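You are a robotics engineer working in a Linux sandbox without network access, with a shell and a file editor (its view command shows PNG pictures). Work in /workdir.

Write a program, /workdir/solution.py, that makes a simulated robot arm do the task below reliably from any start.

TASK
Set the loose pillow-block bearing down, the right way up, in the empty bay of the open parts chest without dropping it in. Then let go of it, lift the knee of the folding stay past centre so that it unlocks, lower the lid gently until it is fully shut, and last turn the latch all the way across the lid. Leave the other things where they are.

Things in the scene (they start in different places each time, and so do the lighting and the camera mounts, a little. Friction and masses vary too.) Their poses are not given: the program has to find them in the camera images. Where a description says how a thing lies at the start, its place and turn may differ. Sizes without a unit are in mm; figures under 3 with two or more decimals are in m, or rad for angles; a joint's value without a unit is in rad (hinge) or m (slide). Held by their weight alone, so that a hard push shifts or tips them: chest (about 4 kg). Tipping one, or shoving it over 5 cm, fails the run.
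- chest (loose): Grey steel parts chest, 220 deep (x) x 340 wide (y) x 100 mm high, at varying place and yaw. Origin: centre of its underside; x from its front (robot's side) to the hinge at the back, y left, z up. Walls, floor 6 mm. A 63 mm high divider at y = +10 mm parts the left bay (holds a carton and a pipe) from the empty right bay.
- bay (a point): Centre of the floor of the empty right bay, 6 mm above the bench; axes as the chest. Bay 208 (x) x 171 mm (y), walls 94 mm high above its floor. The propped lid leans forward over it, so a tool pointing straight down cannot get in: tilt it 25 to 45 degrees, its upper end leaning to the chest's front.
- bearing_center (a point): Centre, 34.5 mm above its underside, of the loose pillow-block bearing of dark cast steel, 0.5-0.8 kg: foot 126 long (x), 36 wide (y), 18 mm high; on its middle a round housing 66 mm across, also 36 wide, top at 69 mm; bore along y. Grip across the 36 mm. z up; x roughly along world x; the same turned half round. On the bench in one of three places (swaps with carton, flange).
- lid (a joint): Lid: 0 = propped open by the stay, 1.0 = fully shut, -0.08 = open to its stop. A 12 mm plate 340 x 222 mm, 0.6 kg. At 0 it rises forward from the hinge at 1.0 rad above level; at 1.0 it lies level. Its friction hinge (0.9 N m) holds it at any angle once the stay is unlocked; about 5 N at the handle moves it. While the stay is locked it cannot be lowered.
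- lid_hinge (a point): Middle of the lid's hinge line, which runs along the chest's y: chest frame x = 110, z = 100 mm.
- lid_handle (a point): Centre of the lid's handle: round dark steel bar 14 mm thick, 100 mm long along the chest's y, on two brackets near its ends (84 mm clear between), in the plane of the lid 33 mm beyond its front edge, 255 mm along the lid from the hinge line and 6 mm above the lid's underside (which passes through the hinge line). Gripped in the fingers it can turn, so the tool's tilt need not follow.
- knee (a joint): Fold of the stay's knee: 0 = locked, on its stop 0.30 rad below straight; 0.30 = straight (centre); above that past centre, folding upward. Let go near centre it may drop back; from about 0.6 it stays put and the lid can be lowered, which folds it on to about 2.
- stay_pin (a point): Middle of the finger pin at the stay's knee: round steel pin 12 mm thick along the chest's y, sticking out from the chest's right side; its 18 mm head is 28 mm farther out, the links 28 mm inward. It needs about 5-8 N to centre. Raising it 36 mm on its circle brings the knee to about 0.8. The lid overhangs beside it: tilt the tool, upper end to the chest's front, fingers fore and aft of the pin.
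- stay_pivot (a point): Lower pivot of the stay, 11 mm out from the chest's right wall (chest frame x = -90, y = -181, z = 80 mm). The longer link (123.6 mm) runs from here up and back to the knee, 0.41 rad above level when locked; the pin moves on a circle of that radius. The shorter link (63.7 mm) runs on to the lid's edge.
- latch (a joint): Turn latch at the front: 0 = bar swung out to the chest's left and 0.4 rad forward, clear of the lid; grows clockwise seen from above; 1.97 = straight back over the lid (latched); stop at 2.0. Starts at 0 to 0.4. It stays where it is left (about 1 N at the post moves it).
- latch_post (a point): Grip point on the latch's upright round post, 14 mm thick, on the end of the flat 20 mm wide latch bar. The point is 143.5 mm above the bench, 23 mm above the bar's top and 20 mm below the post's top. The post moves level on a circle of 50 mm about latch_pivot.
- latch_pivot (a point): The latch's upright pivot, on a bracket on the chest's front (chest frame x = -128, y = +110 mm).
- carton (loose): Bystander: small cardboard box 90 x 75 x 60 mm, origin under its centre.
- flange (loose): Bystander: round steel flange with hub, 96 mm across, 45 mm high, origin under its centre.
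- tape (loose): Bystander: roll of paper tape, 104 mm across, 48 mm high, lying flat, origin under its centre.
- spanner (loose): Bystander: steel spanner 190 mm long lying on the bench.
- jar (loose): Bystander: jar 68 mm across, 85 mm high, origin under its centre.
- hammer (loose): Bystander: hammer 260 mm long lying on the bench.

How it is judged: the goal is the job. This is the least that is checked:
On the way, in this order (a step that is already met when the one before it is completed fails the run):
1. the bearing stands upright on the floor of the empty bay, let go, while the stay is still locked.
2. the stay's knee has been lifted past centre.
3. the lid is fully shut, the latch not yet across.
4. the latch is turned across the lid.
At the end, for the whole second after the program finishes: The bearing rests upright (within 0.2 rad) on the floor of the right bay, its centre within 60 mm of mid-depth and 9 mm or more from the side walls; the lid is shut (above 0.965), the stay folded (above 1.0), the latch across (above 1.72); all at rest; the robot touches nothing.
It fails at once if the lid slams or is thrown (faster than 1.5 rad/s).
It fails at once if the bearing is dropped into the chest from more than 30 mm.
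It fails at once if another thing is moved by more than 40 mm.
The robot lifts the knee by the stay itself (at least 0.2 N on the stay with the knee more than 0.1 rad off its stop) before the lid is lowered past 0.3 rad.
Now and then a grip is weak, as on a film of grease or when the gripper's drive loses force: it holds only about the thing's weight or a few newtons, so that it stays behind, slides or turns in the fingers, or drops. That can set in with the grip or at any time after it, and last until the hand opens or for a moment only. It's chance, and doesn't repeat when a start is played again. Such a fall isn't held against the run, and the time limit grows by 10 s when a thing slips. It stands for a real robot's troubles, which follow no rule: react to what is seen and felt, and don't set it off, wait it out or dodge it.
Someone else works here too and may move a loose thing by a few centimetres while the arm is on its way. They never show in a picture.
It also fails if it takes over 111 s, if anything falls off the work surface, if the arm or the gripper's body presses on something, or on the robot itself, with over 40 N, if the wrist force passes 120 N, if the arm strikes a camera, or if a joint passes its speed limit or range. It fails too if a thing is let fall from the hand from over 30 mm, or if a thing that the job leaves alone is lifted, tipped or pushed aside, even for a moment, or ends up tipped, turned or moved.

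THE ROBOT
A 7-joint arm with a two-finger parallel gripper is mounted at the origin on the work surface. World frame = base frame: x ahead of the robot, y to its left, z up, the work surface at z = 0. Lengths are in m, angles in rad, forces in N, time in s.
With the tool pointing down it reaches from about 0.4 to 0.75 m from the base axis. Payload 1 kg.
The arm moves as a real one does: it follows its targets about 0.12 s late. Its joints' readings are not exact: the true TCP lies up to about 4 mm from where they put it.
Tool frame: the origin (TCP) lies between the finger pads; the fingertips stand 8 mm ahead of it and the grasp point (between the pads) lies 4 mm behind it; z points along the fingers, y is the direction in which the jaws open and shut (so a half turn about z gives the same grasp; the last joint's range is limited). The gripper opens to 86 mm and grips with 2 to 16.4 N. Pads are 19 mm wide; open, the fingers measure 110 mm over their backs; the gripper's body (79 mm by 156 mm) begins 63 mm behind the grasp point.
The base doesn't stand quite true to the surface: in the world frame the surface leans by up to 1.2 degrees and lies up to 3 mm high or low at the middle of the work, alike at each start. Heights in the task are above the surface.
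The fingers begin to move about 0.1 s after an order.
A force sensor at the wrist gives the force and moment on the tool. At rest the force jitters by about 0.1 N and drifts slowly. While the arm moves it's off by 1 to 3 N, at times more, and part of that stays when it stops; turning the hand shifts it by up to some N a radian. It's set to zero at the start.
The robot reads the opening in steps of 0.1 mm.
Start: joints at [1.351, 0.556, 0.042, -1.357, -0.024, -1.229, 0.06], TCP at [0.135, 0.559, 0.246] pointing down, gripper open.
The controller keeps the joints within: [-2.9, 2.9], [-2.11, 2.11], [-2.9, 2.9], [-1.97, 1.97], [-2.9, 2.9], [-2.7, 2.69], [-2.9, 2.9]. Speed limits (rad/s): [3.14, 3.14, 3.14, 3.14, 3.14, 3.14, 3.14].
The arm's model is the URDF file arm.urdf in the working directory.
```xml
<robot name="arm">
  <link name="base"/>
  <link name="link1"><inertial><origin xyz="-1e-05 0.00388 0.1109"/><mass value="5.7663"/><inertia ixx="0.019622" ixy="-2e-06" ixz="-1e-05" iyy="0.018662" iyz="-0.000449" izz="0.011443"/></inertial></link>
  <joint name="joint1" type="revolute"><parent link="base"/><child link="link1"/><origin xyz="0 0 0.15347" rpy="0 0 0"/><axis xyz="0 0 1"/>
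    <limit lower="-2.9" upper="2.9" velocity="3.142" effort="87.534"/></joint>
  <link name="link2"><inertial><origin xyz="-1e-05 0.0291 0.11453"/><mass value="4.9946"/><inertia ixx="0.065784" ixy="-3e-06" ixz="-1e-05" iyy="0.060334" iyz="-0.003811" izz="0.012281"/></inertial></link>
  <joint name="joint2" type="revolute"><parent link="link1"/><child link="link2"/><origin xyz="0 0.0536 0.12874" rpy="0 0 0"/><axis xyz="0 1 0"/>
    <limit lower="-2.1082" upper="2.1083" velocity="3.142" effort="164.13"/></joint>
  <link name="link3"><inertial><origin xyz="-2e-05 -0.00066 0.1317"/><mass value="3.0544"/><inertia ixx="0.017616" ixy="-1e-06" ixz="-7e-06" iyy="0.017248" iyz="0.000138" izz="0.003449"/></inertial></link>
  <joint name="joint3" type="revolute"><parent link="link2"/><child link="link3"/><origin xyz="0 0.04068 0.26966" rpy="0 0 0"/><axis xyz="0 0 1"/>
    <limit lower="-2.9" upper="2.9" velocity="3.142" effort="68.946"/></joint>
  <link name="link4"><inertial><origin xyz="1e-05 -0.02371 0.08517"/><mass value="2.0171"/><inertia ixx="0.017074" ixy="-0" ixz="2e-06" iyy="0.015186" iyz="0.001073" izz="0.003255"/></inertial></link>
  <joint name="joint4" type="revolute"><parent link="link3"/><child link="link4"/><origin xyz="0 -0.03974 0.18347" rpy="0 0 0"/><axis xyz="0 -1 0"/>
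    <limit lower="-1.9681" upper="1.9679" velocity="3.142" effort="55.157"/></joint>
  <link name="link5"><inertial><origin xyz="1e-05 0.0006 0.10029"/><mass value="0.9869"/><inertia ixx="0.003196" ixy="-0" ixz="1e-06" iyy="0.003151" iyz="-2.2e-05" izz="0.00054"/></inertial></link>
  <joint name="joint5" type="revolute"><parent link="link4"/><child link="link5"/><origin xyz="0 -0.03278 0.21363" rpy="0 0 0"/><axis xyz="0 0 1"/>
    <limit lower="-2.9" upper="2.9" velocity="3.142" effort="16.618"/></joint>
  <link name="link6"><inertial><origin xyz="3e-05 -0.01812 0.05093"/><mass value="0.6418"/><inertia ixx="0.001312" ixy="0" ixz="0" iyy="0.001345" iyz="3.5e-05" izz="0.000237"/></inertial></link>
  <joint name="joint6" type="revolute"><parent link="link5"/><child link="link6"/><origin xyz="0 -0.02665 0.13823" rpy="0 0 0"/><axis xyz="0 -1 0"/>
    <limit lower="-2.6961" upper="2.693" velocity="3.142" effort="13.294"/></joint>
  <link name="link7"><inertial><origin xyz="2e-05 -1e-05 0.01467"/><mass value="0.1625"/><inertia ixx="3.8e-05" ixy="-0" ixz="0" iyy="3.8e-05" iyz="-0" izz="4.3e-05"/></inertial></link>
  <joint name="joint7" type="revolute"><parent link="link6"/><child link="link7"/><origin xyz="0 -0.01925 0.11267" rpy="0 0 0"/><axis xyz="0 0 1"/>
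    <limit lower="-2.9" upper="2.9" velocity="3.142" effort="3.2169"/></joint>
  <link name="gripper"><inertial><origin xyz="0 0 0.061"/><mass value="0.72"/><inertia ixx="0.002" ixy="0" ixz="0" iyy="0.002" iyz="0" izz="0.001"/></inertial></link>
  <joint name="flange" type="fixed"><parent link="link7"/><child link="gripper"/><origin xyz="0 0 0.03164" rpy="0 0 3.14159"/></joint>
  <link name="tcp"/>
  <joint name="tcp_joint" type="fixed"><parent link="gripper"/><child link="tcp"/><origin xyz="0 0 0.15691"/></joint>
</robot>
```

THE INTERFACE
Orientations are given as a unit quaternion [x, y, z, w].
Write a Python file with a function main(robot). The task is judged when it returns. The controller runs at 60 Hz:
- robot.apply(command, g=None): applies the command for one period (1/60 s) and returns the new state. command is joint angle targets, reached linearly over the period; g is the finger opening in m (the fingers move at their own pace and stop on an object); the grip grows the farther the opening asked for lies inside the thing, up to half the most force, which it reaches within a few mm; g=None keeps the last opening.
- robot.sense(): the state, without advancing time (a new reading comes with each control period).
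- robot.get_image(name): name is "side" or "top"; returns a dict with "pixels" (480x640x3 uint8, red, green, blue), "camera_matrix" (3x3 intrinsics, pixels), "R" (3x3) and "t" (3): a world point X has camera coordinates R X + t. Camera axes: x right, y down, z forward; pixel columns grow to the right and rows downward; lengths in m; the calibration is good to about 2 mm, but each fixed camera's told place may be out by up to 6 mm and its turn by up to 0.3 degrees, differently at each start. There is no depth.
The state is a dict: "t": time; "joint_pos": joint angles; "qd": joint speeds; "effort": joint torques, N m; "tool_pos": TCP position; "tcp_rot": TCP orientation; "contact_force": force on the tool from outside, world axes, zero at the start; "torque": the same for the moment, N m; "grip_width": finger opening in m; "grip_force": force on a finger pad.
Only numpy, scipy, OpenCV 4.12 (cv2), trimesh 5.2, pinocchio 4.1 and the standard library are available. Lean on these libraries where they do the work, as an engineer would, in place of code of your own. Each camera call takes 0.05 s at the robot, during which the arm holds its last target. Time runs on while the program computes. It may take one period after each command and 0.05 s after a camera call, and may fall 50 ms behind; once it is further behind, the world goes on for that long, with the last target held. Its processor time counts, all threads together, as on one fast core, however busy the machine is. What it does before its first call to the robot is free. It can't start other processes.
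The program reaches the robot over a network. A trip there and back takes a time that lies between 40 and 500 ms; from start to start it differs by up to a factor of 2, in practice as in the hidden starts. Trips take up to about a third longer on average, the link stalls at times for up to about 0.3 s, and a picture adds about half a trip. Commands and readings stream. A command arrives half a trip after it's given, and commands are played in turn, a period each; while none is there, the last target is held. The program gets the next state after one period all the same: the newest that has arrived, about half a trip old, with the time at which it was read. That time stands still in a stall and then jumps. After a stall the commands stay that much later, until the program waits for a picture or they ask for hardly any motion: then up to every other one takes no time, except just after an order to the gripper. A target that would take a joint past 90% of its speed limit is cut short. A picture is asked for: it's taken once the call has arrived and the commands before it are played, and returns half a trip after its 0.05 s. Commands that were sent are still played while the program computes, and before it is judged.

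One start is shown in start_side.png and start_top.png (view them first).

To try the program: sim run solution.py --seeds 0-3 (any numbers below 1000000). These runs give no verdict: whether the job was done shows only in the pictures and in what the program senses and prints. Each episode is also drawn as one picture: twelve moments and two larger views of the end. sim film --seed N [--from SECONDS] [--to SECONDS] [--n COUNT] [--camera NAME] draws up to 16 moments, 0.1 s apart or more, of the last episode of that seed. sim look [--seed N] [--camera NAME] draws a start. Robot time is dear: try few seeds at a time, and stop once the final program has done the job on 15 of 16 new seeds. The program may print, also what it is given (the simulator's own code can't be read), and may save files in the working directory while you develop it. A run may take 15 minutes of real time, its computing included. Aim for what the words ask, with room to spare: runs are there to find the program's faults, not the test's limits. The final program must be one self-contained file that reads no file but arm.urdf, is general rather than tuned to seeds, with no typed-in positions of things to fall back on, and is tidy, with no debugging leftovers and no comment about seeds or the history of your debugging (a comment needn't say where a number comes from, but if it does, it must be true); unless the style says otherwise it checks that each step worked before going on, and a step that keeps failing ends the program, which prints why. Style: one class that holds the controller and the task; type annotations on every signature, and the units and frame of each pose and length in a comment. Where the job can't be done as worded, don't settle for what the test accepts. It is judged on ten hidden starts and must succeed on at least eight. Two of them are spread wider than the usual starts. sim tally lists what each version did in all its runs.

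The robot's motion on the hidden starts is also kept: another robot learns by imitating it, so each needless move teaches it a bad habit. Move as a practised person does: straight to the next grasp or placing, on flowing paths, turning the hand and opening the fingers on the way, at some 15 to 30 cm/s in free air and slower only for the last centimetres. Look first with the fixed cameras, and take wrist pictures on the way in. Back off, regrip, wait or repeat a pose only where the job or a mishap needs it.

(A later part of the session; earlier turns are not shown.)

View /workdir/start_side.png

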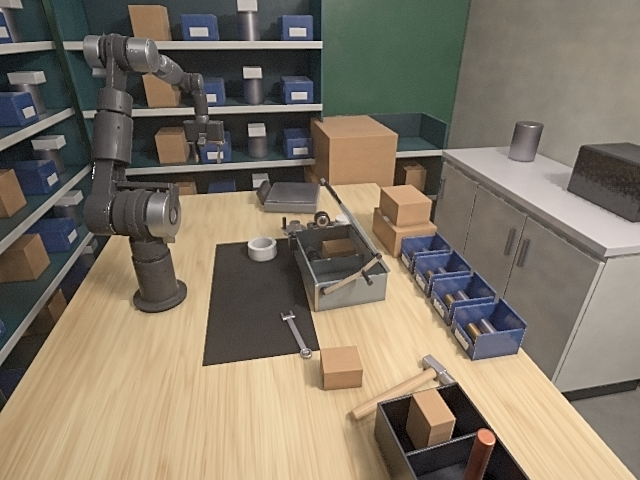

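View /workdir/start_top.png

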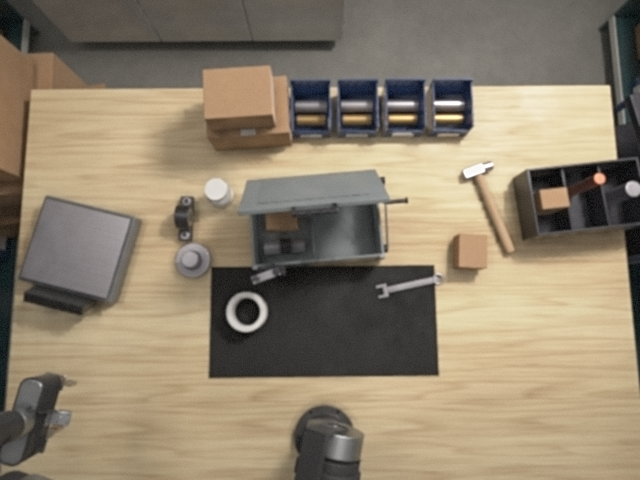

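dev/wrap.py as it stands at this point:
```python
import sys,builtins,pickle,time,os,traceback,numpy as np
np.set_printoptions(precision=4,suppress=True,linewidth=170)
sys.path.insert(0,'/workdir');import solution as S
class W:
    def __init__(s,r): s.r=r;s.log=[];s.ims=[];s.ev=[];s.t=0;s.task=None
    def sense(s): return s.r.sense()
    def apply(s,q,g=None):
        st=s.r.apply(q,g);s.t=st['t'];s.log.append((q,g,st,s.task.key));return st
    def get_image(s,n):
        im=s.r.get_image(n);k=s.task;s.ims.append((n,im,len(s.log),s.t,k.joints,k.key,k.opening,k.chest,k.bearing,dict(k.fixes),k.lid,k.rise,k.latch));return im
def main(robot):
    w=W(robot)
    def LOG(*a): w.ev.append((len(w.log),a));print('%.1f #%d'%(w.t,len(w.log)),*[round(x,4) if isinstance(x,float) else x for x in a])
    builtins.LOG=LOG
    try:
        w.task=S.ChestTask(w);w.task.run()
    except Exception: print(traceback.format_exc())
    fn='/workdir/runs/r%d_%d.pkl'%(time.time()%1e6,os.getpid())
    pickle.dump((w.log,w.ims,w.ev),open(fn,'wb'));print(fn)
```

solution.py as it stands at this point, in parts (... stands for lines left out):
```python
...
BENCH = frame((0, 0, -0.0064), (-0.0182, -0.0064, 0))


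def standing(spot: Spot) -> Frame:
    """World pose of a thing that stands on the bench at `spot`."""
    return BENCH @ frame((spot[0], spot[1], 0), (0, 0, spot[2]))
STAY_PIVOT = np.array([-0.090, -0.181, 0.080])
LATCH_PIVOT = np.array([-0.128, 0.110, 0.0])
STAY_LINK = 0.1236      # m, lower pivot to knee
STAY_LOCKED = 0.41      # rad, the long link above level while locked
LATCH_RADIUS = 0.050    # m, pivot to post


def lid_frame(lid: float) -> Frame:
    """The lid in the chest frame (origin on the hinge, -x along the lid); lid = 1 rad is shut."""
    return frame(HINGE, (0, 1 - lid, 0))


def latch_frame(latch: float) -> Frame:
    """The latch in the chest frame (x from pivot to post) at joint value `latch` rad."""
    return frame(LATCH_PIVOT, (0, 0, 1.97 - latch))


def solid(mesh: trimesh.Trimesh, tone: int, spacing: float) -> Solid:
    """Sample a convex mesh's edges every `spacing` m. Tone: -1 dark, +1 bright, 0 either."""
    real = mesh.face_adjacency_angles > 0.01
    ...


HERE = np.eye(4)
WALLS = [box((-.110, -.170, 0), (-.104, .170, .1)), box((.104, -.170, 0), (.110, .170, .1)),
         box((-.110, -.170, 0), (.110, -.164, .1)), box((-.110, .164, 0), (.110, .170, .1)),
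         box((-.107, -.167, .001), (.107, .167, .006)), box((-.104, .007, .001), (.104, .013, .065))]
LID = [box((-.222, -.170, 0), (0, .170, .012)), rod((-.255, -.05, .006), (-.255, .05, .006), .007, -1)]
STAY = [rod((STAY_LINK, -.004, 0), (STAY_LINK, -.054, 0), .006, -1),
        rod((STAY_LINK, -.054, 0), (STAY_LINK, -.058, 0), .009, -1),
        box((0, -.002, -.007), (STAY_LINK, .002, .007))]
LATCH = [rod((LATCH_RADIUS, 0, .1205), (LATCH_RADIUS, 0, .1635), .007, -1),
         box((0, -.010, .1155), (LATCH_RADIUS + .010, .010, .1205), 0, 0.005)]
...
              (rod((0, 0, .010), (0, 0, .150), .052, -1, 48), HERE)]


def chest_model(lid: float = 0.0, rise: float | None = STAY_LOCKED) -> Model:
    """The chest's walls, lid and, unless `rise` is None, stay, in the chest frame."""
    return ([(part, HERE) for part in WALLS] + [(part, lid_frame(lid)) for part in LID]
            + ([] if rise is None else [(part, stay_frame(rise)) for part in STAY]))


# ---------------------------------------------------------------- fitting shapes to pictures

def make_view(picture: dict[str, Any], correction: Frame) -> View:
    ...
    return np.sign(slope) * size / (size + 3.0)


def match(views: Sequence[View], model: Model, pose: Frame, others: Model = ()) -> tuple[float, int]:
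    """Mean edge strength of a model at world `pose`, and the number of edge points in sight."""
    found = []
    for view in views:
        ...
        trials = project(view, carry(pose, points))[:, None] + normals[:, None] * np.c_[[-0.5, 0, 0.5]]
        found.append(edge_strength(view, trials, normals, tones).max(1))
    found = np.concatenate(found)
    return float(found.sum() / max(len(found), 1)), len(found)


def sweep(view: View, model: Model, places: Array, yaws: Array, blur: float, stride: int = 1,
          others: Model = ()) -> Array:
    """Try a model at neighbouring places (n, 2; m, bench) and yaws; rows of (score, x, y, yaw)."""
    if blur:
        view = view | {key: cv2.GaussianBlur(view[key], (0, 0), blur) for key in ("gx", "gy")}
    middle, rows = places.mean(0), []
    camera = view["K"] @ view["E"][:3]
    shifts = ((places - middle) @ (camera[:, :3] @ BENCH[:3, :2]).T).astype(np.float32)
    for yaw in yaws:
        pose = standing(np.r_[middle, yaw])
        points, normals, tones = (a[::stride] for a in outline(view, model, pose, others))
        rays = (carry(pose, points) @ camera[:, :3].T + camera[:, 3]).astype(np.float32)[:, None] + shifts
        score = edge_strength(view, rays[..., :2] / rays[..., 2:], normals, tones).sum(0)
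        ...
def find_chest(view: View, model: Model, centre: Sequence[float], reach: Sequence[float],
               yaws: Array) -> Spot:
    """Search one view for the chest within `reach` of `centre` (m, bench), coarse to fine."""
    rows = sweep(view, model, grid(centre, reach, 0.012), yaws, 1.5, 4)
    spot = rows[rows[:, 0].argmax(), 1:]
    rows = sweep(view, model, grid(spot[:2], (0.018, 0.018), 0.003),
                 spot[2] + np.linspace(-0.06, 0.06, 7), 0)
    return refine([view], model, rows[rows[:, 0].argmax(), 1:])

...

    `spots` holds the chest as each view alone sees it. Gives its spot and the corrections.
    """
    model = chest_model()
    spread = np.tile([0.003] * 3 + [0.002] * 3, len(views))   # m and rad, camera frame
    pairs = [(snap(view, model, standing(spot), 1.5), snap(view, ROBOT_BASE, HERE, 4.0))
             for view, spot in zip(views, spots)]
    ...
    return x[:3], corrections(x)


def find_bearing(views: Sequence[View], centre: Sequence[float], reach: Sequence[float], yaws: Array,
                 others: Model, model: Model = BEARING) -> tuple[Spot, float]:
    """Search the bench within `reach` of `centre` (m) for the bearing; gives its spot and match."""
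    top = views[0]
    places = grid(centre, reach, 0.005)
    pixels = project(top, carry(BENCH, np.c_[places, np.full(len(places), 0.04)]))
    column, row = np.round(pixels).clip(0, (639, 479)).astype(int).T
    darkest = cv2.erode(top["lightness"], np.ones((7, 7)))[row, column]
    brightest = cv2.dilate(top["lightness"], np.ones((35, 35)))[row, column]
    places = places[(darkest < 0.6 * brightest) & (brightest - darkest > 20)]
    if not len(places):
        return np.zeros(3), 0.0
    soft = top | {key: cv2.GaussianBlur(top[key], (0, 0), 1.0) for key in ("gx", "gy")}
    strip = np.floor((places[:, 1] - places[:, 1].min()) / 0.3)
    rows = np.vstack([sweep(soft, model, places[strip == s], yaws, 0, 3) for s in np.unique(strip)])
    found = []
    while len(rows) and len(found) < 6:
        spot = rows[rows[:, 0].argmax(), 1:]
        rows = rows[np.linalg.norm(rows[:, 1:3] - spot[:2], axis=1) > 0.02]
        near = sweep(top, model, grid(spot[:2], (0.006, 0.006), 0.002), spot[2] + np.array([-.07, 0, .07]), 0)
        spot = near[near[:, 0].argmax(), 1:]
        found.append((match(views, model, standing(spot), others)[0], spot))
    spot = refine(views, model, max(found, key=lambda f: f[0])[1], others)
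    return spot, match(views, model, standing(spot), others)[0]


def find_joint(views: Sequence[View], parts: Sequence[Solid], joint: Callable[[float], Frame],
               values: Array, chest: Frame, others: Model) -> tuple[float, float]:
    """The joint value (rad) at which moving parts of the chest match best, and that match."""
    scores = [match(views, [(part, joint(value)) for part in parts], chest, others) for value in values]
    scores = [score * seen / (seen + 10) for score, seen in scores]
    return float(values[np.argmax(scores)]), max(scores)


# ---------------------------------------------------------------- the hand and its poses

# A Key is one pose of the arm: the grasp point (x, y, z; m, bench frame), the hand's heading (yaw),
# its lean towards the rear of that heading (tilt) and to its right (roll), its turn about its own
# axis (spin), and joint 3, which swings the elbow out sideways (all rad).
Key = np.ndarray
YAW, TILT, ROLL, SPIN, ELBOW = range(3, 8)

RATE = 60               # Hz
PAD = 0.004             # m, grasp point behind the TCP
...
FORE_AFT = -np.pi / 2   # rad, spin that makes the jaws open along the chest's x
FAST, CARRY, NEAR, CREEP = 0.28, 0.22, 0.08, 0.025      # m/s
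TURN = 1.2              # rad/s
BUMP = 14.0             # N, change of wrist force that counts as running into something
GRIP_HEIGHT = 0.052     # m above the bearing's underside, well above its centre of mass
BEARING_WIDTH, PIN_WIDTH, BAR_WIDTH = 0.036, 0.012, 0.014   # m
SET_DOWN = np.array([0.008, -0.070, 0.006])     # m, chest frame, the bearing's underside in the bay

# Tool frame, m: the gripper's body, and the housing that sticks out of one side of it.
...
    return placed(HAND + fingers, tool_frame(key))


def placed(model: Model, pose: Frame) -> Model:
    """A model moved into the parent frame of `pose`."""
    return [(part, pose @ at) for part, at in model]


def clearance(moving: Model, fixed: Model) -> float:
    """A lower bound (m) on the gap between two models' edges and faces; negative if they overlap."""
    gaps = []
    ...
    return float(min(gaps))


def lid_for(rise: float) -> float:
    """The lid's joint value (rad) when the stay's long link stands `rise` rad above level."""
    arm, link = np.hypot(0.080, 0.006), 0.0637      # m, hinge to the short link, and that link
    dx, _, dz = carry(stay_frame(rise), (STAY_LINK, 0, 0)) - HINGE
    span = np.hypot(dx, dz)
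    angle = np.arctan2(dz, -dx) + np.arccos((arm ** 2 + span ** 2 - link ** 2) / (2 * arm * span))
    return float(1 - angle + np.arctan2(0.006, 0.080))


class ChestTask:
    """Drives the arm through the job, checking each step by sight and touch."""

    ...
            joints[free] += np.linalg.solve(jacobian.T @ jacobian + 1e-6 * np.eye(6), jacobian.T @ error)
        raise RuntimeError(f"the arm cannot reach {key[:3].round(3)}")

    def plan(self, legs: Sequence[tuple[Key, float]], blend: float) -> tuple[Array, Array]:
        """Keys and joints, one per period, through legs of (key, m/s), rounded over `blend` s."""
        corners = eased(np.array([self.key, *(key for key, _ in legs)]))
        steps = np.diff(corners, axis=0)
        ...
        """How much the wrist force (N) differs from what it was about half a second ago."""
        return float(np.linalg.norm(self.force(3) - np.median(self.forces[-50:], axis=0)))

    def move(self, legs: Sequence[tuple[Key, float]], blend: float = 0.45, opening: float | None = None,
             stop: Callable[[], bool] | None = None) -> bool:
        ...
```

```bash
cd /workdir; python - <<'E'
p=open('dev/part1.py').read()
a=p.index('def find_bearing');p=p[:a]+'''def find_bearing(views: Sequence[View], centre: Sequence[float], reach: Sequence[float], yaws: Array,
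                 others: Model, floor: float = 0.0) -> tuple[Spot, float]:
    """Search within `reach` of `centre` (m, bench) for the bearing, upright `floor` m above the bench.

    The first view proposes places and all views judge them. Gives the best spot and its match.
    """
    view, model = views[0], placed(BEARING, frame((0, 0, floor)))
    places = grid(centre, reach, 0.005)
    pixels = project(view, carry(BENCH, np.c_[places, np.full(len(places), 0.03)]))
    column, row = np.round(pixels).clip(0, (639, 479)).astype(int).T
    darkest = cv2.erode(view["lightness"], np.ones((11, 11)))[row, column]
    brightest = cv2.dilate(view["lightness"], np.ones((35, 35)))[row, column]
    places = places[(darkest < 0.7 * brightest) & (brightest - darkest > 15)]
    if not len(places):
        return np.zeros(3), 0.0
    soft = softened(view, 1.0)
    strip = np.floor((places[:, 1] - places[:, 1].min()) / 0.3)
    rows = np.vstack([sweep(soft, model, places[strip == s], yaws, 3) for s in np.unique(strip)])
    found = []
    while len(rows) and len(found) < (8 if max(reach) > 0.1 else 3):
        spot = rows[rows[:, 0].argmax(), 1:]
        rows = rows[np.linalg.norm(rows[:, 1:3] - spot[:2], axis=1) > 0.015]
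        near = sweep(view, model, grid(spot[:2], (0.006, 0.006), 0.002), spot[2] + np.array([-.07, 0, .07]))
        spot = near[near[:, 0].argmax(), 1:]
        found.append((match(views, model, standing(spot), others), spot))
    spot = refine(views, model, max(found, key=lambda f: f[0])[1], others)
    return spot, match(views, model, standing(spot), others)


def find_joint(views: Sequence[View], shape: Callable[[float], Model], values: Array, chest: Spot,
               others: Model) -> float:
    """The value (rad) at which the moving parts that `shape` gives match the views best."""
    pose = standing(chest)
    return float(max(values, key=lambda value: match(views, shape(value), pose, others)))
'''
p=p.replace('''others: Model = ()) -> tuple[float, int]:
    """Mean edge strength of a model at world `pose`, and the number of edge points in sight."""''','''others: Model = ()) -> float:
    """Mean edge strength of a model at world `pose`, marked down when little of it is in sight."""''')
p=p.replace("return float(found.sum() / max(len(found), 1)), len(found)","return float(found.sum() / (len(found) + 15))")
p=p.replace('''def sweep(view: View, model: Model, places: Array, yaws: Array, blur: float, stride: int = 1,
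          others: Model = ()) -> Array:''','''def softened(view: View, blur: float) -> View:
    """A view with its edges spread over `blur` px, for coarse searches."""
    return view | {key: cv2.GaussianBlur(view[key], (0, 0), blur) for key in ("gx", "gy")}


def sweep(view: View, model: Model, places: Array, yaws: Array, stride: int = 1) -> Array:''')
p=p.replace('''    if blur:
        view = view | {key: cv2.GaussianBlur(view[key], (0, 0), blur) for key in ("gx", "gy")}
''','').replace("for a in outline(view, model, pose, others))","for a in outline(view, model, pose))")
p=p.replace("sweep(view, model, grid(centre, reach, 0.012), yaws, 1.5, 4)","sweep(softened(view, 1.5), model, grid(centre, reach, 0.012), yaws, 4)").replace("np.linspace(-0.06, 0.06, 7), 0)","np.linspace(-0.06, 0.06, 7))")
a=p.index('def chest_model');b=p.index('# ---------------------------------------------------------------- fitting')
p=p[:a]+'''def lid_model(lid: float) -> Model:
    """The lid and its handle in the chest frame at joint value `lid` rad."""
    return [(part, lid_frame(lid)) for part in LID]


def latch_model(latch: float) -> Model:
    """The latch's bar and post in the chest frame at joint value `latch` rad."""
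    return [(part, latch_frame(latch)) for part in LATCH]


def stay_model(rise: float) -> Model:
    """The stay, and the lid it holds, in the chest frame with the long link `rise` rad above level."""
    lid = lid_for(rise)
    knee = carry(stay_frame(rise), (STAY_LINK, 0, 0))
    dx, _, dz = carry(lid_frame(lid), LID_LUG) - knee
    return ([(part, stay_frame(rise)) for part in STAY] + lid_model(lid)
            + [(UPPER_LINK, frame(knee, (0, -np.arctan2(dz, dx), 0)))])


OPEN_CHEST = WALLS + stay_model(STAY_LOCKED)


'''+p[b:]
p=p.replace("model = chest_model()\n    spread","model = OPEN_CHEST\n    spread")
p=p.replace('''WALLS = [box((-.110, -.170, 0), (-.104, .170, .1)), box((.104, -.170, 0), (.110, .170, .1)),
         box((-.110, -.170, 0), (.110, -.164, .1)), box((-.110, .164, 0), (.110, .170, .1)),
         box((-.107, -.167, .001), (.107, .167, .006)), box((-.104, .007, .001), (.104, .013, .065))]''','''WALLS = [(part, HERE) for part in (
    box((-.110, -.170, 0), (-.104, .170, .1)), box((.104, -.170, 0), (.110, .170, .1)),
    box((-.110, -.170, 0), (.110, -.164, .1)), box((-.110, .164, 0), (.110, .170, .1)),
    box((-.107, -.167, .001), (.107, .167, .006)), box((-.104, .007, .001), (.104, .013, .065)))]''')
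p=p.replace("box((0, -.002, -.007), (STAY_LINK, .002, .007))]","box((0, -.002, -.007), (STAY_LINK, .002, .007), 0, 0.005)]\nUPPER_LINK = box((0, -.002, -.007), (SHORT_LINK, .002, .007), 0, 0.005)")
p=p.replace("STAY_LOCKED = 0.41","SHORT_LINK = 0.0637     # m, knee to lid\nSTAY_LOCKED = 0.41").replace("pivot to post\n\n","pivot to post\nLID_LUG = np.array([-0.080, -0.181, 0.006])     # m, lid frame, where the short link ends\n\n",1)
p=p.replace("def solid(",'''def lid_for(rise: float) -> float:
    """The lid's joint value (rad) when the stay's long link stands `rise` rad above level."""
    dx, _, dz = carry(stay_frame(rise), (STAY_LINK, 0, 0)) - HINGE
    span, lug = np.hypot(dx, dz), np.hypot(LID_LUG[0], LID_LUG[2])
    angle = np.arctan2(dz, -dx) + np.arccos((lug ** 2 + span ** 2 - SHORT_LINK ** 2) / (2 * lug * span))
    return float(1 - angle + np.arctan2(LID_LUG[2], -LID_LUG[0]))


def solid(''',1)
p=p.replace("def standing(",'''def placed(model: Model, pose: Frame) -> Model:
    """A model moved into the parent frame of `pose`."""
    return [(part, pose @ at) for part, at in model]


def standing(''',1)
open('dev/part1.py','w').write(p)

s=open('dev/part2.py').read()
a=s.index('def placed');b=s.index('def clearance');s=s[:a]+s[b:]
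a=s.index('def lid_for');b=s.index('class ChestTask');s=s[:a]+s[b:]
s=s.replace("BUMP = 14.0 ","TRIES = 4               # attempts at a step before giving up\nBUMP = 16.0 ")
s=s.replace("SET_DOWN = ","KNEE_OVER, KNEE_SAFE = 0.74, 0.63       # rad, rise of the long link: aimed for, and enough to stay put\nSET_DOWN = ")
a=s.index('    def move(')
s=s[:a]+'''    def move(self, legs: Sequence[Leg], blend: float = 0.45, opening: float | None = None,
             limit: float = BUMP, until: Callable[[], bool] | None = None) -> bool:
        """Flow through legs, setting the fingers to `opening` m half way, or until `until` holds.

        On a bump of over `limit` N the hand draws back the way it came and the result is False.
        """
        keys, path = self.plan(legs, blend)
        for period, (self.key, self.joints) in enumerate(zip(keys, path)):
            if opening is not None and period >= len(keys) // 2:
                self.opening = opening
            self.tick()
            if self.jolt() > limit:
                LOG("BUMP", self.force(3), self.in_chest(self.key[:3]))
                self.draw_back()
                return False
            if until and until():
                break
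        return True

    def draw_back(self) -> None:
        """Return to where the hand was 3 cm before the place at which it is now felt to be."""
        trail = np.array(self.trail[-4 * RATE:])
        gaps = np.linalg.norm(carry(BENCH, trail[:, :3]) - self.state["tool_pos"], axis=1)
        earlier = np.flatnonzero(gaps[:gaps.argmin()] > 0.03)
        self.move([(trail[earlier[-1] if len(earlier) else 0], CARRY)], 0.2, limit=np.inf)
        self.settle()

    def wait(self, seconds: float, until: Callable[[], bool] | None = None) -> None:
        """Hold still for `seconds`, or less if `until` comes true."""
        for _ in range(round(seconds * RATE)):
            if until and until():
                return
            self.tick()

    def deflection(self) -> Array:
        """How far (m, world) the readings put the TCP from its target."""
        return self.state["tool_pos"] - tool_frame(self.key)[:3, 3]

    def settle(self) -> None:
        """Wait until the readings, which come late, show the arm at rest at its target."""
        self.wait(1.0, lambda: np.linalg.norm(self.deflection()) < 0.008 and np.abs(self.state["qd"]).max() < 0.025)

    def grip(self, width: float) -> bool:
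        """Shut the fingers until they stall; True if that is on something about `width` m thick."""
        self.opening, before, widths = 0.0, self.state["grip_width"], {}

        def stalled() -> bool:
            now, reading = self.state["t"], self.state["grip_width"]
            widths[now] = reading
            earlier = [w for t, w in widths.items() if t < now - 0.06]
            return bool(earlier) and earlier[-1] - reading < 0.0004 and reading < before - 0.004

        self.wait(2.0, stalled)
        LOG("grip", self.state["grip_width"], self.state["grip_force"], self.force(), self.deflection())
        return self.holds(width) and self.state["grip_width"] < width + 0.014

    def holds(self, width: float) -> bool:
        """Whether the shut fingers still have something `width` m thick between them."""
        return self.opening < width and self.state["grip_width"] > width - 0.005

    def release(self, opening: float) -> None:
        """Open the fingers to `opening` m; the arm's next move starts once they have begun to."""
        self.opening = opening
        self.wait(0.15)

    # ------------------------------------------------------------ seeing

    def look(self, *names: str) -> list[View]:
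        """Pictures from the named cameras, with the arm's links masked."""
        views = [make_view(self.robot.get_image(name), self.fixes[name]) for name in names]
        pin.framesForwardKinematics(self.model, self.data, self.joints)
        chain = np.array([self.data.oMi[j].translation for j in range(2, 8)]
                         + [carry(self.data.oMf[self.tcp].homogeneous, (0, 0, -0.18))])
        radii = (0.085, 0.075, 0.065, 0.050, 0.040, 0.030)     # m, shoulder to flange
        for view in views:
            pixels, depth = project(view, chain).astype(int).tolist(), carry(view["E"], chain)[:, 2]
            for i, radius in enumerate(radii):
                thickness = int(2 * radius * view["K"][0, 0] / depth[i:i + 2].min())
                cv2.line(view["arm"], pixels[i], pixels[i + 1], 1, thickness)
        return views

    def hand(self) -> Model:
        """The gripper as it is now, world frame."""
        return hand_model(self.key, self.opening)

    def chest_parts(self) -> Model:
        """The open chest with its stay locked, and its latch, world frame."""
        return placed(OPEN_CHEST + latch_model(self.latch), standing(self.chest))

    def in_chest(self, place: Array) -> Array:
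        """A point (m) of the bench frame in the chest frame."""
        return carry(np.linalg.inv(standing(self.chest)) @ BENCH, place)

    def follow_chest(self, view: View, model: Model) -> None:
        """Search for the chest, shaped as `model`, if it no longer is where it was."""
        hand = self.hand()
        score = match([view], model, standing(self.chest), hand)
        LOG("follow", score)
        if score < 0.42:
            spot = find_chest(view, model, self.chest[:2], (0.048, 0.048), self.chest[2] + np.linspace(-0.16, 0.16, 5))
            spot = refine([view], model, spot, hand)
            LOG("followed", spot - self.chest, match([view], model, standing(spot), hand))
            if match([view], model, standing(spot), hand) > score + 0.08:
                self.chest = spot

    def survey(self) -> str | None:
        """Find the chest, its latch and the bearing, and true up the cameras."""
        self.fixes = {"top": HERE, "side": HERE}
        views = self.look("top", "side")
        above = find_chest(views[0], OPEN_CHEST, (0.58, 0.0), (0.18, 0.28), np.arange(-0.48, 0.5, 0.08))
        beside = find_chest(views[1], OPEN_CHEST, above[:2], (0.024, 0.024), above[2:])
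        self.chest, fixes = calibrate(views, [above, beside])
        self.fixes = dict(zip(self.fixes, fixes))
        views = [view | {"E": fix @ view["E"]} for view, fix in zip(views, fixes)]
        if match(views, OPEN_CHEST, standing(self.chest)) < 0.35:
            return "the chest is not to be seen"
        self.latch = find_joint(views, latch_model, np.arange(-0.04, 0.5, 0.04), self.chest,
                                placed(OPEN_CHEST, standing(self.chest)))
        self.bearing, score = find_bearing(views, (0.55, 0.0), (0.22, 0.62), np.arange(-0.75, 0.76, 0.15),
                                           self.chest_parts())
        LOG("survey", self.chest, self.latch, self.bearing, score)
        return None if score > SEEN else "the bearing is not to be seen"

    def follow_bearing(self) -> bool:
        """From just above the bearing, see whether it has been moved; False if it is out of sight."""
        right = self.in_chest(np.r_[self.bearing[:2], 0])[1] < 0
        views, others = [], self.chest_parts() + self.hand()
        for name in ("side", "top") if right else ("top", "side"):
            views += self.look(name)
            spot, score = find_bearing(views, self.bearing[:2], (0.06, 0.06),
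                                       self.bearing[2] + np.linspace(-0.45, 0.45, 7), others, self.floor)
            LOG("relook", spot - self.bearing, score)
            if score > SEEN and np.all(np.abs(spot - self.bearing) < (0.004, 0.005, 0.08)):
                break
        else:
            if score > SEEN:
                self.bearing = spot
        self.follow_chest(views[0], OPEN_CHEST)
        return score > SEEN

    def seek_bearing(self) -> bool:
        """Move the empty hand clear and search for a bearing that is not where it should be."""
        near = self.key[:2].copy()
        x, y, z = self.in_chest(self.key[:3])
        legs = [(shifted(self.key, back=max(0.17 - z, 0.03)), 0.15)]
        if abs(y) < 0.24:
            legs += [(key_at(self.chest, (-0.10, y, 0.23), 0.3), CARRY), (key_at(self.chest, (-0.14, 0.30, 0.25), 0.2), FAST)]
        self.release(0.060)
        self.move(legs)
        views = self.look("top", "side")
        self.follow_chest(views[1], OPEN_CHEST)
        others, yaws = self.chest_parts() + self.hand(), np.arange(-1.5, 1.6, 0.15)
        found = [(*find_bearing(order, near, (0.15, 0.20), yaws, others), 0.0) for order in (views, views[::-1])]
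        if abs(y) < 0.24:
            bay = key_at(self.chest, (0, -0.078, 0))[:2]
            found.append((*find_bearing(views, bay, (0.07, 0.07), yaws, others, SET_DOWN[2]), SET_DOWN[2]))
        LOG("seek", found)
        spot, score, floor = max(found, key=lambda f: f[1])
        if score > SEEN:
            self.bearing, self.floor = spot, floor
        return score > SEEN

    # ------------------------------------------------------------ the job

    def bearing_grasp(self) -> Key:
        """Key that grips the bearing's housing, leaning away from the chest only if it is in the way."""
        side, chest = np.sign(self.in_chest(np.r_[self.bearing[:2], 0])[1]), self.chest_parts()
        options = []
        for roll in (0.0, 0.12, 0.24, 0.36):
            key = key_at(self.bearing, (0, 0, self.floor + GRIP_HEIGHT), LEAN, roll=-side * roll)
            options.append((clearance(hand_model(key, 0.060), chest), key))
            if options[-1][0] > 0.012:
                break
        return max(options, key=lambda option: option[0])[1]

    def pick_bearing(self) -> str | None:
        """Go to the bearing, round the front of the lid if need be, and grip its housing."""
        hover = shifted(self.bearing_grasp(), back=0.07)
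        side, here = np.sign(self.in_chest(hover[:3])[1]), self.in_chest(self.key[:3])
        legs = []
        if side * here[1] < -0.2:
            legs = [(key_at(self.chest, (-0.12, y, 0.26), tilt), FAST)
                    for y, tilt in ((-side * 0.18, 0.1), (side * 0.14, 0.25))]
        if np.linalg.norm(hover[:3] - self.key[:3]) > 0.10:
            legs.append((shifted(hover, back=0.06), FAST))
        if not self.move(legs + [(hover, CARRY)], 0.6, opening=0.060):
            return "the hand bumped into something on the way to the bearing"
        if not self.follow_bearing():
            self.lost = True
            return "the bearing is no longer where it was"
        grasp = self.bearing_grasp()
        if not self.move([(shifted(grasp, back=0.055), 0.12), (grasp, NEAR)], 0.3):
            return "the fingers struck something at the bearing"
        if not self.grip(BEARING_WIDTH):
            self.release(0.070)
            return "the fingers missed the bearing"
        return None

    def carry_legs(self) -> list[Leg]:
        """The way from the hand to the bay's floor: up, along the lane under the lid, and down."""
        def over(x: float, y: float, z: float) -> Key:
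            """Key with the bearing's underside at this point (m, chest frame)."""
            return key_at(self.chest, (x, y, z + GRIP_HEIGHT), LEAN)

        _, y, z = self.in_chest(self.key[:3])
        side = np.sign(y - SET_DOWN[1])
        lane_x, lane_z = (-0.030, 0.135) if side > 0 else (-0.050, 0.160)   # m; the right lane clears the stay
        legs = []
        if z < 0.09:
            legs += [(shifted(self.key, up=0.015), NEAR),
                     (shifted(self.key, up=0.065) if side > 0 else shifted(self.key, back=0.07), 0.15)]
        if abs(y) > 0.2:
            legs += [(over(lane_x - 0.02, side * max(abs(y) - 0.08, 0.27), lane_z - 0.01), CARRY),
                     (over(lane_x, side * 0.22, lane_z), CARRY)]
        return legs + [(over(max(lane_x, -0.04), SET_DOWN[1] + side * 0.04, lane_z), CARRY),
                       (over(-0.022, SET_DOWN[1], 0.100), 0.15), (over(*SET_DOWN + (0, 0, 0.026)), 0.12)]

    def stow_bearing(self) -> str | None:
        """Pick the bearing up, carry it in under the lid and set it down in the right bay."""
        if self.lost:
            if not self.seek_bearing():
                return "no upright bearing is to be seen"
            self.lost = False
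            x, y, _ = self.in_chest(np.r_[self.bearing[:2], 0])
            if self.floor and abs(x) < 0.055 and -0.150 < y < -0.007:
                return None
        if not self.holds(BEARING_WIDTH) and (trouble := self.pick_bearing()):
            return trouble
        down = key_at(self.chest, SET_DOWN + (0, 0, GRIP_HEIGHT - 0.002), LEAN)
        legs = self.carry_legs() + [(shifted(down, up=0.010), NEAR), (down, CREEP)]
        hanging = []

        def dropped() -> bool:
            if self.state["tool_pos"][2] > 0.11:
                hanging.append(self.state["contact_force"][2])
            return not self.holds(BEARING_WIDTH)

        def borne() -> bool:
            return self.force()[2] - np.median(hanging[-30:]) > 4.0

        if not self.move(legs, limit=25.0, until=dropped):
            self.follow_chest(self.look("side")[0], OPEN_CHEST)
            return "the bearing bumped into something"
        self.wait(1.0, lambda: dropped() or np.linalg.norm(self.deflection()) < 0.005 and borne())
        if not dropped() and not borne():
            self.move([(shifted(down, up=-0.010), 0.012)], 0.2, until=borne)
        LOG("down", self.force(), np.median(hanging[-30:] or [0]), self.deflection())
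        if dropped():
            self.lost = True
            return "the bearing slipped out of the fingers"
        if not borne():
            return "the bay's floor was not felt"
        self.release(0.056)
        self.follow_chest(self.look("side")[0], OPEN_CHEST)
        return None

    def pin_key(self, rise: float) -> Key:
        """Key that holds the stay's pin, leaning out from the lid, with the long link at `rise` rad."""
        return key_at(self.chest, carry(stay_frame(rise), (STAY_LINK, -0.031, 0)), LEAN, FORE_AFT, 0.3)

    def take_bar(self, way: list[Leg], grasp: Key, width: float, name: str) -> str | None:
        """Go by `way` to a round bar `width` m thick, come down on it along the fingers and grip it."""
        legs = way + [(shifted(grasp, back=0.042), 0.18), (shifted(grasp, back=0.02), 0.12), (grasp, 0.06)]
        if not self.move(legs, opening=0.042):
            return f"the hand bumped into something on the way to the {name}"
        return None if self.grip(width) else f"the fingers missed the {name}"

    def lift_knee(self) -> str | None:
        """Take the stay's pin and raise it on its circle until the knee is well past centre."""
        x, y, z = self.in_chest(self.key[:3])
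        way = [(shifted(self.key, back=0.04), 0.12)] if z < 0.09 else []
        if y > -0.17:
            way += [(key_at(self.chest, (-0.060, -0.085, 0.165 if z < 0.2 else 0.22), LEAN), CARRY),
                    (key_at(self.chest, (-0.070, -0.230, 0.175), LEAN, FORE_AFT, 0.3), CARRY)]
        trouble = self.take_bar(way, self.pin_key(self.rise), PIN_WIDTH, "pin")
        if not trouble:
            self.move([(self.pin_key(rise), 0.05) for rise in np.linspace(self.rise, KNEE_OVER, 6)[1:]], 0.3, limit=30.0)
        self.release(0.042)
        views = self.look("side")
        self.follow_chest(views[0], WALLS)
        self.rise = find_joint(views, stay_model, np.arange(STAY_LOCKED, KNEE_OVER + 0.03, 0.015), self.chest, self.hand())
        self.lid = lid_for(self.rise)
        LOG("rise", self.rise, self.lid)
        return None if self.rise > KNEE_SAFE else trouble or "the knee did not come past centre"

    def handle_key(self, lid: float, y: float = 0.0) -> Key:
        """Key that holds the lid's handle, `y` m left of its middle, at joint value `lid` rad."""
        return key_at(self.chest, carry(lid_frame(lid), (-0.255, y, 0.006)), 0.35 * (1 - lid), FORE_AFT)

    def shut_lid(self) -> str | None:
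        """Take the handle and lower the lid until it is felt to lie on the rim."""
        way = []
        if self.in_chest(self.key[:3])[1] < -0.1:
            way = [(shifted(self.key, back=0.03), 0.12),
                   (key_at(self.chest, (-0.085, -0.195, 0.300), 0.35, FORE_AFT, 0.2), FAST),
                   (shifted(self.handle_key(self.lid, -0.04), back=0.065), FAST)]
        trouble = self.take_bar(way, self.handle_key(self.lid), BAR_WIDTH, "handle")
        if not trouble:
            trouble = self.lower_lid()
        self.release(0.028)
        views = self.look("side")
        self.follow_chest(views[0], WALLS)
        values = np.arange(self.lid - 0.08, 1.01, 0.02) if trouble else np.arange(0.88, 1.01, 0.02)
        self.lid = find_joint(views, lid_model, values, self.chest, self.hand())
        LOG("lid", self.lid)
        return trouble or (None if self.lid > 0.95 else "the lid stopped short of the rim")

    def lower_lid(self) -> str | None:
        """With the handle in the fingers, swing the lid down and press until the rim pushes back."""
        shut = self.handle_key(1.0)
        legs = [(self.handle_key(lid), 0.14) for lid in np.arange(self.lid + 0.06, 0.93, 0.06)]
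        legs += [(shut, 0.05), (shifted(shut, up=-0.016), 0.012)]
        free = [self.force()[2]]

        def landed() -> bool:
            if self.state["tool_pos"][2] > tool_frame(shut)[2, 3] + 0.012:
                free.append(self.force()[2])
                return False
            return self.force()[2] - np.median(free[-20:]) > 7.0

        if not self.move(legs, limit=30.0, until=lambda: landed() or not self.holds(BAR_WIDTH)):
            return "the lid is blocked"
        self.wait(0.5, lambda: landed() or not self.holds(BAR_WIDTH))
        LOG("shut", self.force(), np.median(free[-20:]), self.key[2] - shut[2], self.deflection())
        return None if landed() else "the handle slipped in the fingers"

    def post_key(self, latch: float) -> Key:
        """Key that holds the latch's post at joint value `latch` rad, the jaws about along its travel."""
        point = carry(latch_frame(latch), (LATCH_RADIUS, 0, 0.148))
        return key_at(self.chest, point, 0.0, FORE_AFT + 0.25 - 0.62 * latch)

    def turn_latch(self) -> str | None:
        """Take the post, swing the latch across the lid and lift the hand clear."""
        way = []
        if self.key[2] < 0.13:
            way = [(shifted(self.key, up=0.04), 0.12), (key_at(self.chest, (-0.145, 0.05, 0.195), 0.0, FORE_AFT), CARRY)]
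        trouble = self.take_bar(way, self.post_key(self.latch), BAR_WIDTH, "latch post")
        if not trouble:
            legs = [(self.post_key(latch), NEAR) for latch in np.arange(self.latch + 0.15, 1.88, 0.15)]
            self.move(legs + [(self.post_key(2.0), CREEP)], 0.3, limit=25.0)
        self.release(0.036)
        self.move([(shifted(self.key, up=0.06), 0.15)])
        views = self.look("side", "top")
        chest = WALLS + lid_model(1.0)
        self.follow_chest(views[0], chest)
        self.latch = find_joint(views, latch_model, np.arange(0, 2.01, 0.05), self.chest,
                                self.hand() + placed(chest, standing(self.chest)))
        LOG("latch", self.latch)
        return None if self.latch > 1.84 else trouble or "the latch is not right across"

    def run(self) -> None:
        """Do the steps in order; one that keeps failing ends the program."""
        for step in (self.survey, self.stow_bearing, self.lift_knee, self.shut_lid, self.turn_latch):
            for _ in range(TRIES):
                try:
                    trouble = step()
                except RuntimeError as error:
                    print(f"Stopped in {step.__name__}: {error}.")
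                    return
                if trouble is None:
                    break
                print(f"{step.__name__}: {trouble}.")
            else:
                print(f"Stopped: {step.__name__} failed {TRIES} times.")
                return
        print("Done: bearing stowed, lid shut and latched.")


def main(robot: Any) -> None:
    """Entry point."""
    ChestTask(robot).run()
'''
s=s.replace("Sequence[tuple[Key, float]]","Sequence[Leg]").replace("YAW, TILT, ROLL, SPIN, ELBOW = range(3, 8)","YAW, TILT, ROLL, SPIN, ELBOW = range(3, 8)\nLeg = tuple[Key, float]     # a key to go to, and the speed (m/s) to go at")
s=s.replace("through legs of (key, m/s), rounded","through legs whose corners are rounded")
s=s.replace("GRIP_HEIGHT = ","SEEN = 0.25             # match above which the bearing counts as seen\nGRIP_HEIGHT = ",1)
s=s.replace("# spots\n","# spots\n        self.floor = 0.0                                    # m, what the bearing stands on, above the bench\n        self.lost = False                                   # whether the bearing has to be searched for\n")
open('dev/part2.py','w').write(s)
E
cat dev/part1.py dev/part2.py > solution.py
cat > dev/t2.py <<'E'
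import sys,pickle,time;sys.path.insert(0,'.');from solution import *
import builtins;builtins.LOG=print
np.set_printoptions(precision=2,suppress=True,linewidth=200)
class R:
    def sense(s):return dict(joint_pos=np.array([1.351,.556,.042,-1.357,-.024,-1.229,.06]),grip_width=.08,contact_force=0)
    def get_image(s,n):return s.im
r=R();k=ChestTask(r)
for fn in sys.argv[1:]:
  log,ims,ev=pickle.load(open(fn,'rb'))
  for n,r.im,i,t,k.joints,k.key,k.opening,k.chest,b,k.fixes,lid,rise,la in ims[2:]:
    if n=='side' and abs(k.in_chest(k.key[:3])[1]+.212)<.01:
        v=k.look(n);t=time.time();print(np.array([match(v,stay_model(x),standing(k.chest),k.hand()) for x in np.arange(.41,.8,.015)]),time.time()-t,match(v,WALLS,standing(k.chest),k.hand()))
E
python dev/t2.py runs/*.pkl;  sim run dev/wrap.py --seeds 3,5,7,8
```

```text
[0.36 0.35 0.36 0.37 0.37 0.37 0.37 0.38 0.37 0.37 0.37 0.39 0.39 0.4  0.43 0.44 0.45 0.46 0.48 0.47 0.49 0.5  0.51 0.51 0.49 0.46 0.45] 0.06189441680908203 0.5742157101631165
[0.37 0.37 0.39 0.4  0.41 0.42 0.43 0.42 0.42 0.41 0.41 0.42 0.42 0.43 0.43 0.44 0.46 0.47 0.49 0.5  0.49 0.48 0.47 0.46 0.44 0.43 0.41] 0.049486637115478516 0.5691293478012085
seed 3: ran (33.82 s, 1.06 s of it while the program computed)
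  peaks (forces smoothed over 0.04 s; joint_speed as a share of its limit): {'wrist_N': 16.27, 'joint_speed': 0.38}; upsets: ['bearing was moved 25 mm at 5.1 s']
  printed:
    0.0 #0 survey [ 0.5484 -0.0384  0.0204] 0.36 [ 0.5254 -0.322   0.0433] 0.5463
    6.0 #268 relook [-0.0131  0.0203  0.0002] 0.5532
    6.0 #268 relook [-0.013   0.0205  0.0015] 0.5225
    6.0 #268 follow 0.6315
    8.3 #371 grip 0.0384 7.776 [-0.3872 -1.255  -0.5613] [-0.0001 -0.0008 -0.    ]
    12.3 #612 down [-0.9604 -0.1969  2.0624] -5.5153 [ 0.0027 -0.0007  0.0042]
    12.4 #621 follow 0.5898
    16.9 #869 grip 0.0117 8.1952 [-1.019  -0.5858 -0.9357] [-0.0003 -0.0003  0.0001]
    18.1 #946 follow 0.5805
    18.1 #946 rise 0.74 0.101
    21.6 #1135 grip 0.0137 8.1923 [ 4.1962 -1.0193 -2.419 ] [ 0.0022 -0.0001  0.0004]
    24.9 #1335 shut [-4.7916 -3.5052  8.3769] 1.0423 -0.0128 [-0.0011 -0.0001  0.0053]
    25.1 #1344 follow 0.4715
    25.1 #1344 lid 0.94
    shut_lid: the lid stopped short of the rim.
    27.4 #1462 grip 0.0088 7.2961 [-4.5861 -0.0214  2.5558] [-0.002   0.0001  0.0001]
    27.5 #1471 follow 0.4857
    27.5 #1471 lid 0.94
    shut_lid: the fingers missed the handle.
    29.7 #1581 grip 0.0088 6.9603 [-3.6878 -0.2062  2.1275] [-0.002   0.0002  0.0001]
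    29.9 #1590 follow 0.484
    29.9 #1590 lid 0.94
    shut_lid: the fingers missed the handle.
    32.0 #1699 grip 0.0088 7.0737 [-4.1871 -0.384   1.7984] [-0.002   0.0002  0.0001]
    32.1 #1708 follow 0.4839
    32.1 #1708 lid 0.94
    shut_lid: the fingers missed the handle.
    Stopped: shut_lid failed 4 times.
    /workdir/runs/r224835_7189.pkl
seed 5: ran (32.56 s, 1.27 s of it while the program computed)
  peaks (forces smoothed over 0.04 s; joint_speed as a share of its limit): {'wrist_N': 14.46, 'joint_speed': 0.42}
  printed:
    0.0 #0 survey [ 0.5816  0.135  -0.0682] 0.2 [ 0.4899  0.4704 -0.203 ] 0.4388
    4.3 #131 relook [-0.0007 -0.0022  0.0624] 0.4384
    4.3 #131 follow 0.5205
    6.5 #234 grip 0.0359 8.1973 [-0.538  -1.1021  0.4596] [ 0.0004 -0.0003  0.0001]
    11.5 #538 down [ 0.6386  0.408  -0.565 ] -4.6605 [ 0.0014 -0.      0.0018]
    11.7 #547 follow 0.6589
    16.2 #796 grip 0.0117 8.1951 [ 0.3934 -2.6162 -0.458 ] [ 0.0004 -0.0003  0.0005]
    17.5 #873 follow 0.6456
    17.5 #873 rise 0.725 0.0845
    21.1 #1067 grip 0.0137 8.1939 [ 2.4306 -1.6712  0.0443] [ 0.0013 -0.0001  0.0007]
    23.9 #1235 shut [ 3.0299 -4.2459  8.2471] 0.8004 -0.0077 [ 0.0003 -0.0005  0.0068]
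    24.1 #1244 follow 0.4839
    24.1 #1244 lid 1.0
    27.6 #1428 grip 0.0137 8.1975 [ 0.0907 -1.6359  0.57  ] [-0.0002  0.      0.0004]
    30.3 #1589 follow 0.5439
    30.3 #1589 latch 1.9
    Done: bearing stowed, lid shut and latched.
    /workdir/runs/r224832_7186.pkl
seed 7: ran (34.33 s, 0.97 s of it while the program computed)
  peaks (forces smoothed over 0.04 s; joint_speed as a share of its limit): {'wrist_N': 14.36, 'joint_speed': 0.58}
  printed:
    0.0 #0 survey [ 0.5608 -0.0442 -0.085 ] 0.28 [ 0.4421 -0.2811  0.4559] 0.3364
    6.2 #284 relook [-0.0003 -0.0005  0.0072] 0.3371
    6.2 #284 follow 0.6486
    8.1 #381 grip 0.0359 8.1935 [ 0.2843 -2.2866  0.9298] [-0.0002 -0.0003 -0.    ]
    13.1 #681 down [-3.7856  1.1823 12.6918] -5.0128 [ 0.0043 -0.0008  0.0065]
    13.2 #690 follow 0.6145
    17.5 #930 grip 0.0117 8.1952 [-1.9809 -1.091  -0.7332] [-0.0003 -0.0003  0.0002]
    18.8 #1007 follow 0.5631
    18.8 #1007 rise 0.725 0.0845
    22.2 #1197 grip 0.0137 8.1949 [ 0.2561 -1.1095 -0.7302] [ 0.0013 -0.0002  0.0006]
    25.3 #1379 shut [-0.7985 -3.6229  8.9942] 1.8579 -0.0105 [-0.0004 -0.0003  0.005 ]
    25.4 #1388 follow 0.4417
    25.4 #1388 lid 0.88
    shut_lid: the lid stopped short of the rim.
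    27.8 #1513 grip 0.0005 0.0 [-1.5202 -0.8974 -0.0826] [0.0001 0.     0.0002]
    28.0 #1522 follow 0.4522
    28.0 #1522 lid 0.92
    shut_lid: the fingers missed the handle.
    30.2 #1636 grip 0.0005 0.0 [-1.5981 -0.8037  0.0142] [0.0001 0.     0.0002]
    30.3 #1645 follow 0.4508
    30.3 #1645 lid 0.92
    shut_lid: the fingers missed the handle.
    32.5 #1760 grip 0.0005 0.0 [-1.5596 -0.7561  0.0721] [0.0001 0.     0.0001]
    32.7 #1769 follow 0.4538
    32.7 #1769 lid 0.92
    shut_lid: the fingers missed the handle.
    Stopped: shut_lid failed 4 times.
    /workdir/runs/r224834_7187.pkl
seed 8: ran (33.45 s, 1.13 s of it while the program computed)
  peaks (forces smoothed over 0.04 s; joint_speed as a share of its limit): {'wrist_N': 15.9, 'joint_speed': 0.52}; upsets: ['bearing was moved 16 mm at 4.0 s']
  printed:
    0.0 #0 survey [ 0.5114  0.0021 -0.1376] 0.36 [ 0.5079  0.2972 -0.3546] 0.4708
    4.1 #141 relook [0.0088 0.0128 0.0255] 0.4717
    4.1 #141 relook [0.0094 0.0125 0.022 ] 0.5214
    4.1 #141 follow 0.5799
    7.0 #250 grip 0.0364 8.0666 [-1.3414  1.126  -0.0262] [ 0.0002 -0.0004  0.0001]
    11.8 #537 down [-1.2152  2.8775 -3.0369] -7.1181 [ 0.0008 -0.0001  0.0012]
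    11.9 #546 follow 0.5894
    16.4 #796 grip 0.0117 8.1936 [1.2345 2.9316 0.5857] [ 0.0001 -0.0001  0.0003]
    17.7 #873 follow 0.3993
    17.7 #873 followed [ 0.0117 -0.0013 -0.0284] 0.464
    17.7 #873 rise 0.71 0.0693
    21.5 #1073 grip 0.0137 8.1796 [-2.3803  3.8155  1.8528] [-0.0016  0.0001 -0.0004]
    24.9 #1275 shut [1.7243 2.1095 8.2995] 1.2412 -0.0136 [0.0003 0.0001 0.0061]
    25.1 #1284 follow 0.3988
    25.1 #1284 followed [ 0.0106  0.014  -0.0056] 0.415
    25.1 #1284 lid 1.0
    28.6 #1466 grip 0.0137 8.1985 [ 1.9812  3.3543 -0.2082] [ 0.0002  0.0004 -0.0001]
    31.1 #1620 follow 0.5498
    31.1 #1620 latch 1.85
    Done: bearing stowed, lid shut and latched.
    /workdir/runs/r224836_7191.pkl
seed 3 drawn, picture: /workdir/pics/film_19_3.png
seed 5 drawn, picture: /workdir/pics/film_19_5.png
seed 7 drawn, picture: /workdir/pics/film_19_7.png
seed 8 drawn, picture: /workdir/pics/film_19_8.png
4 run
```

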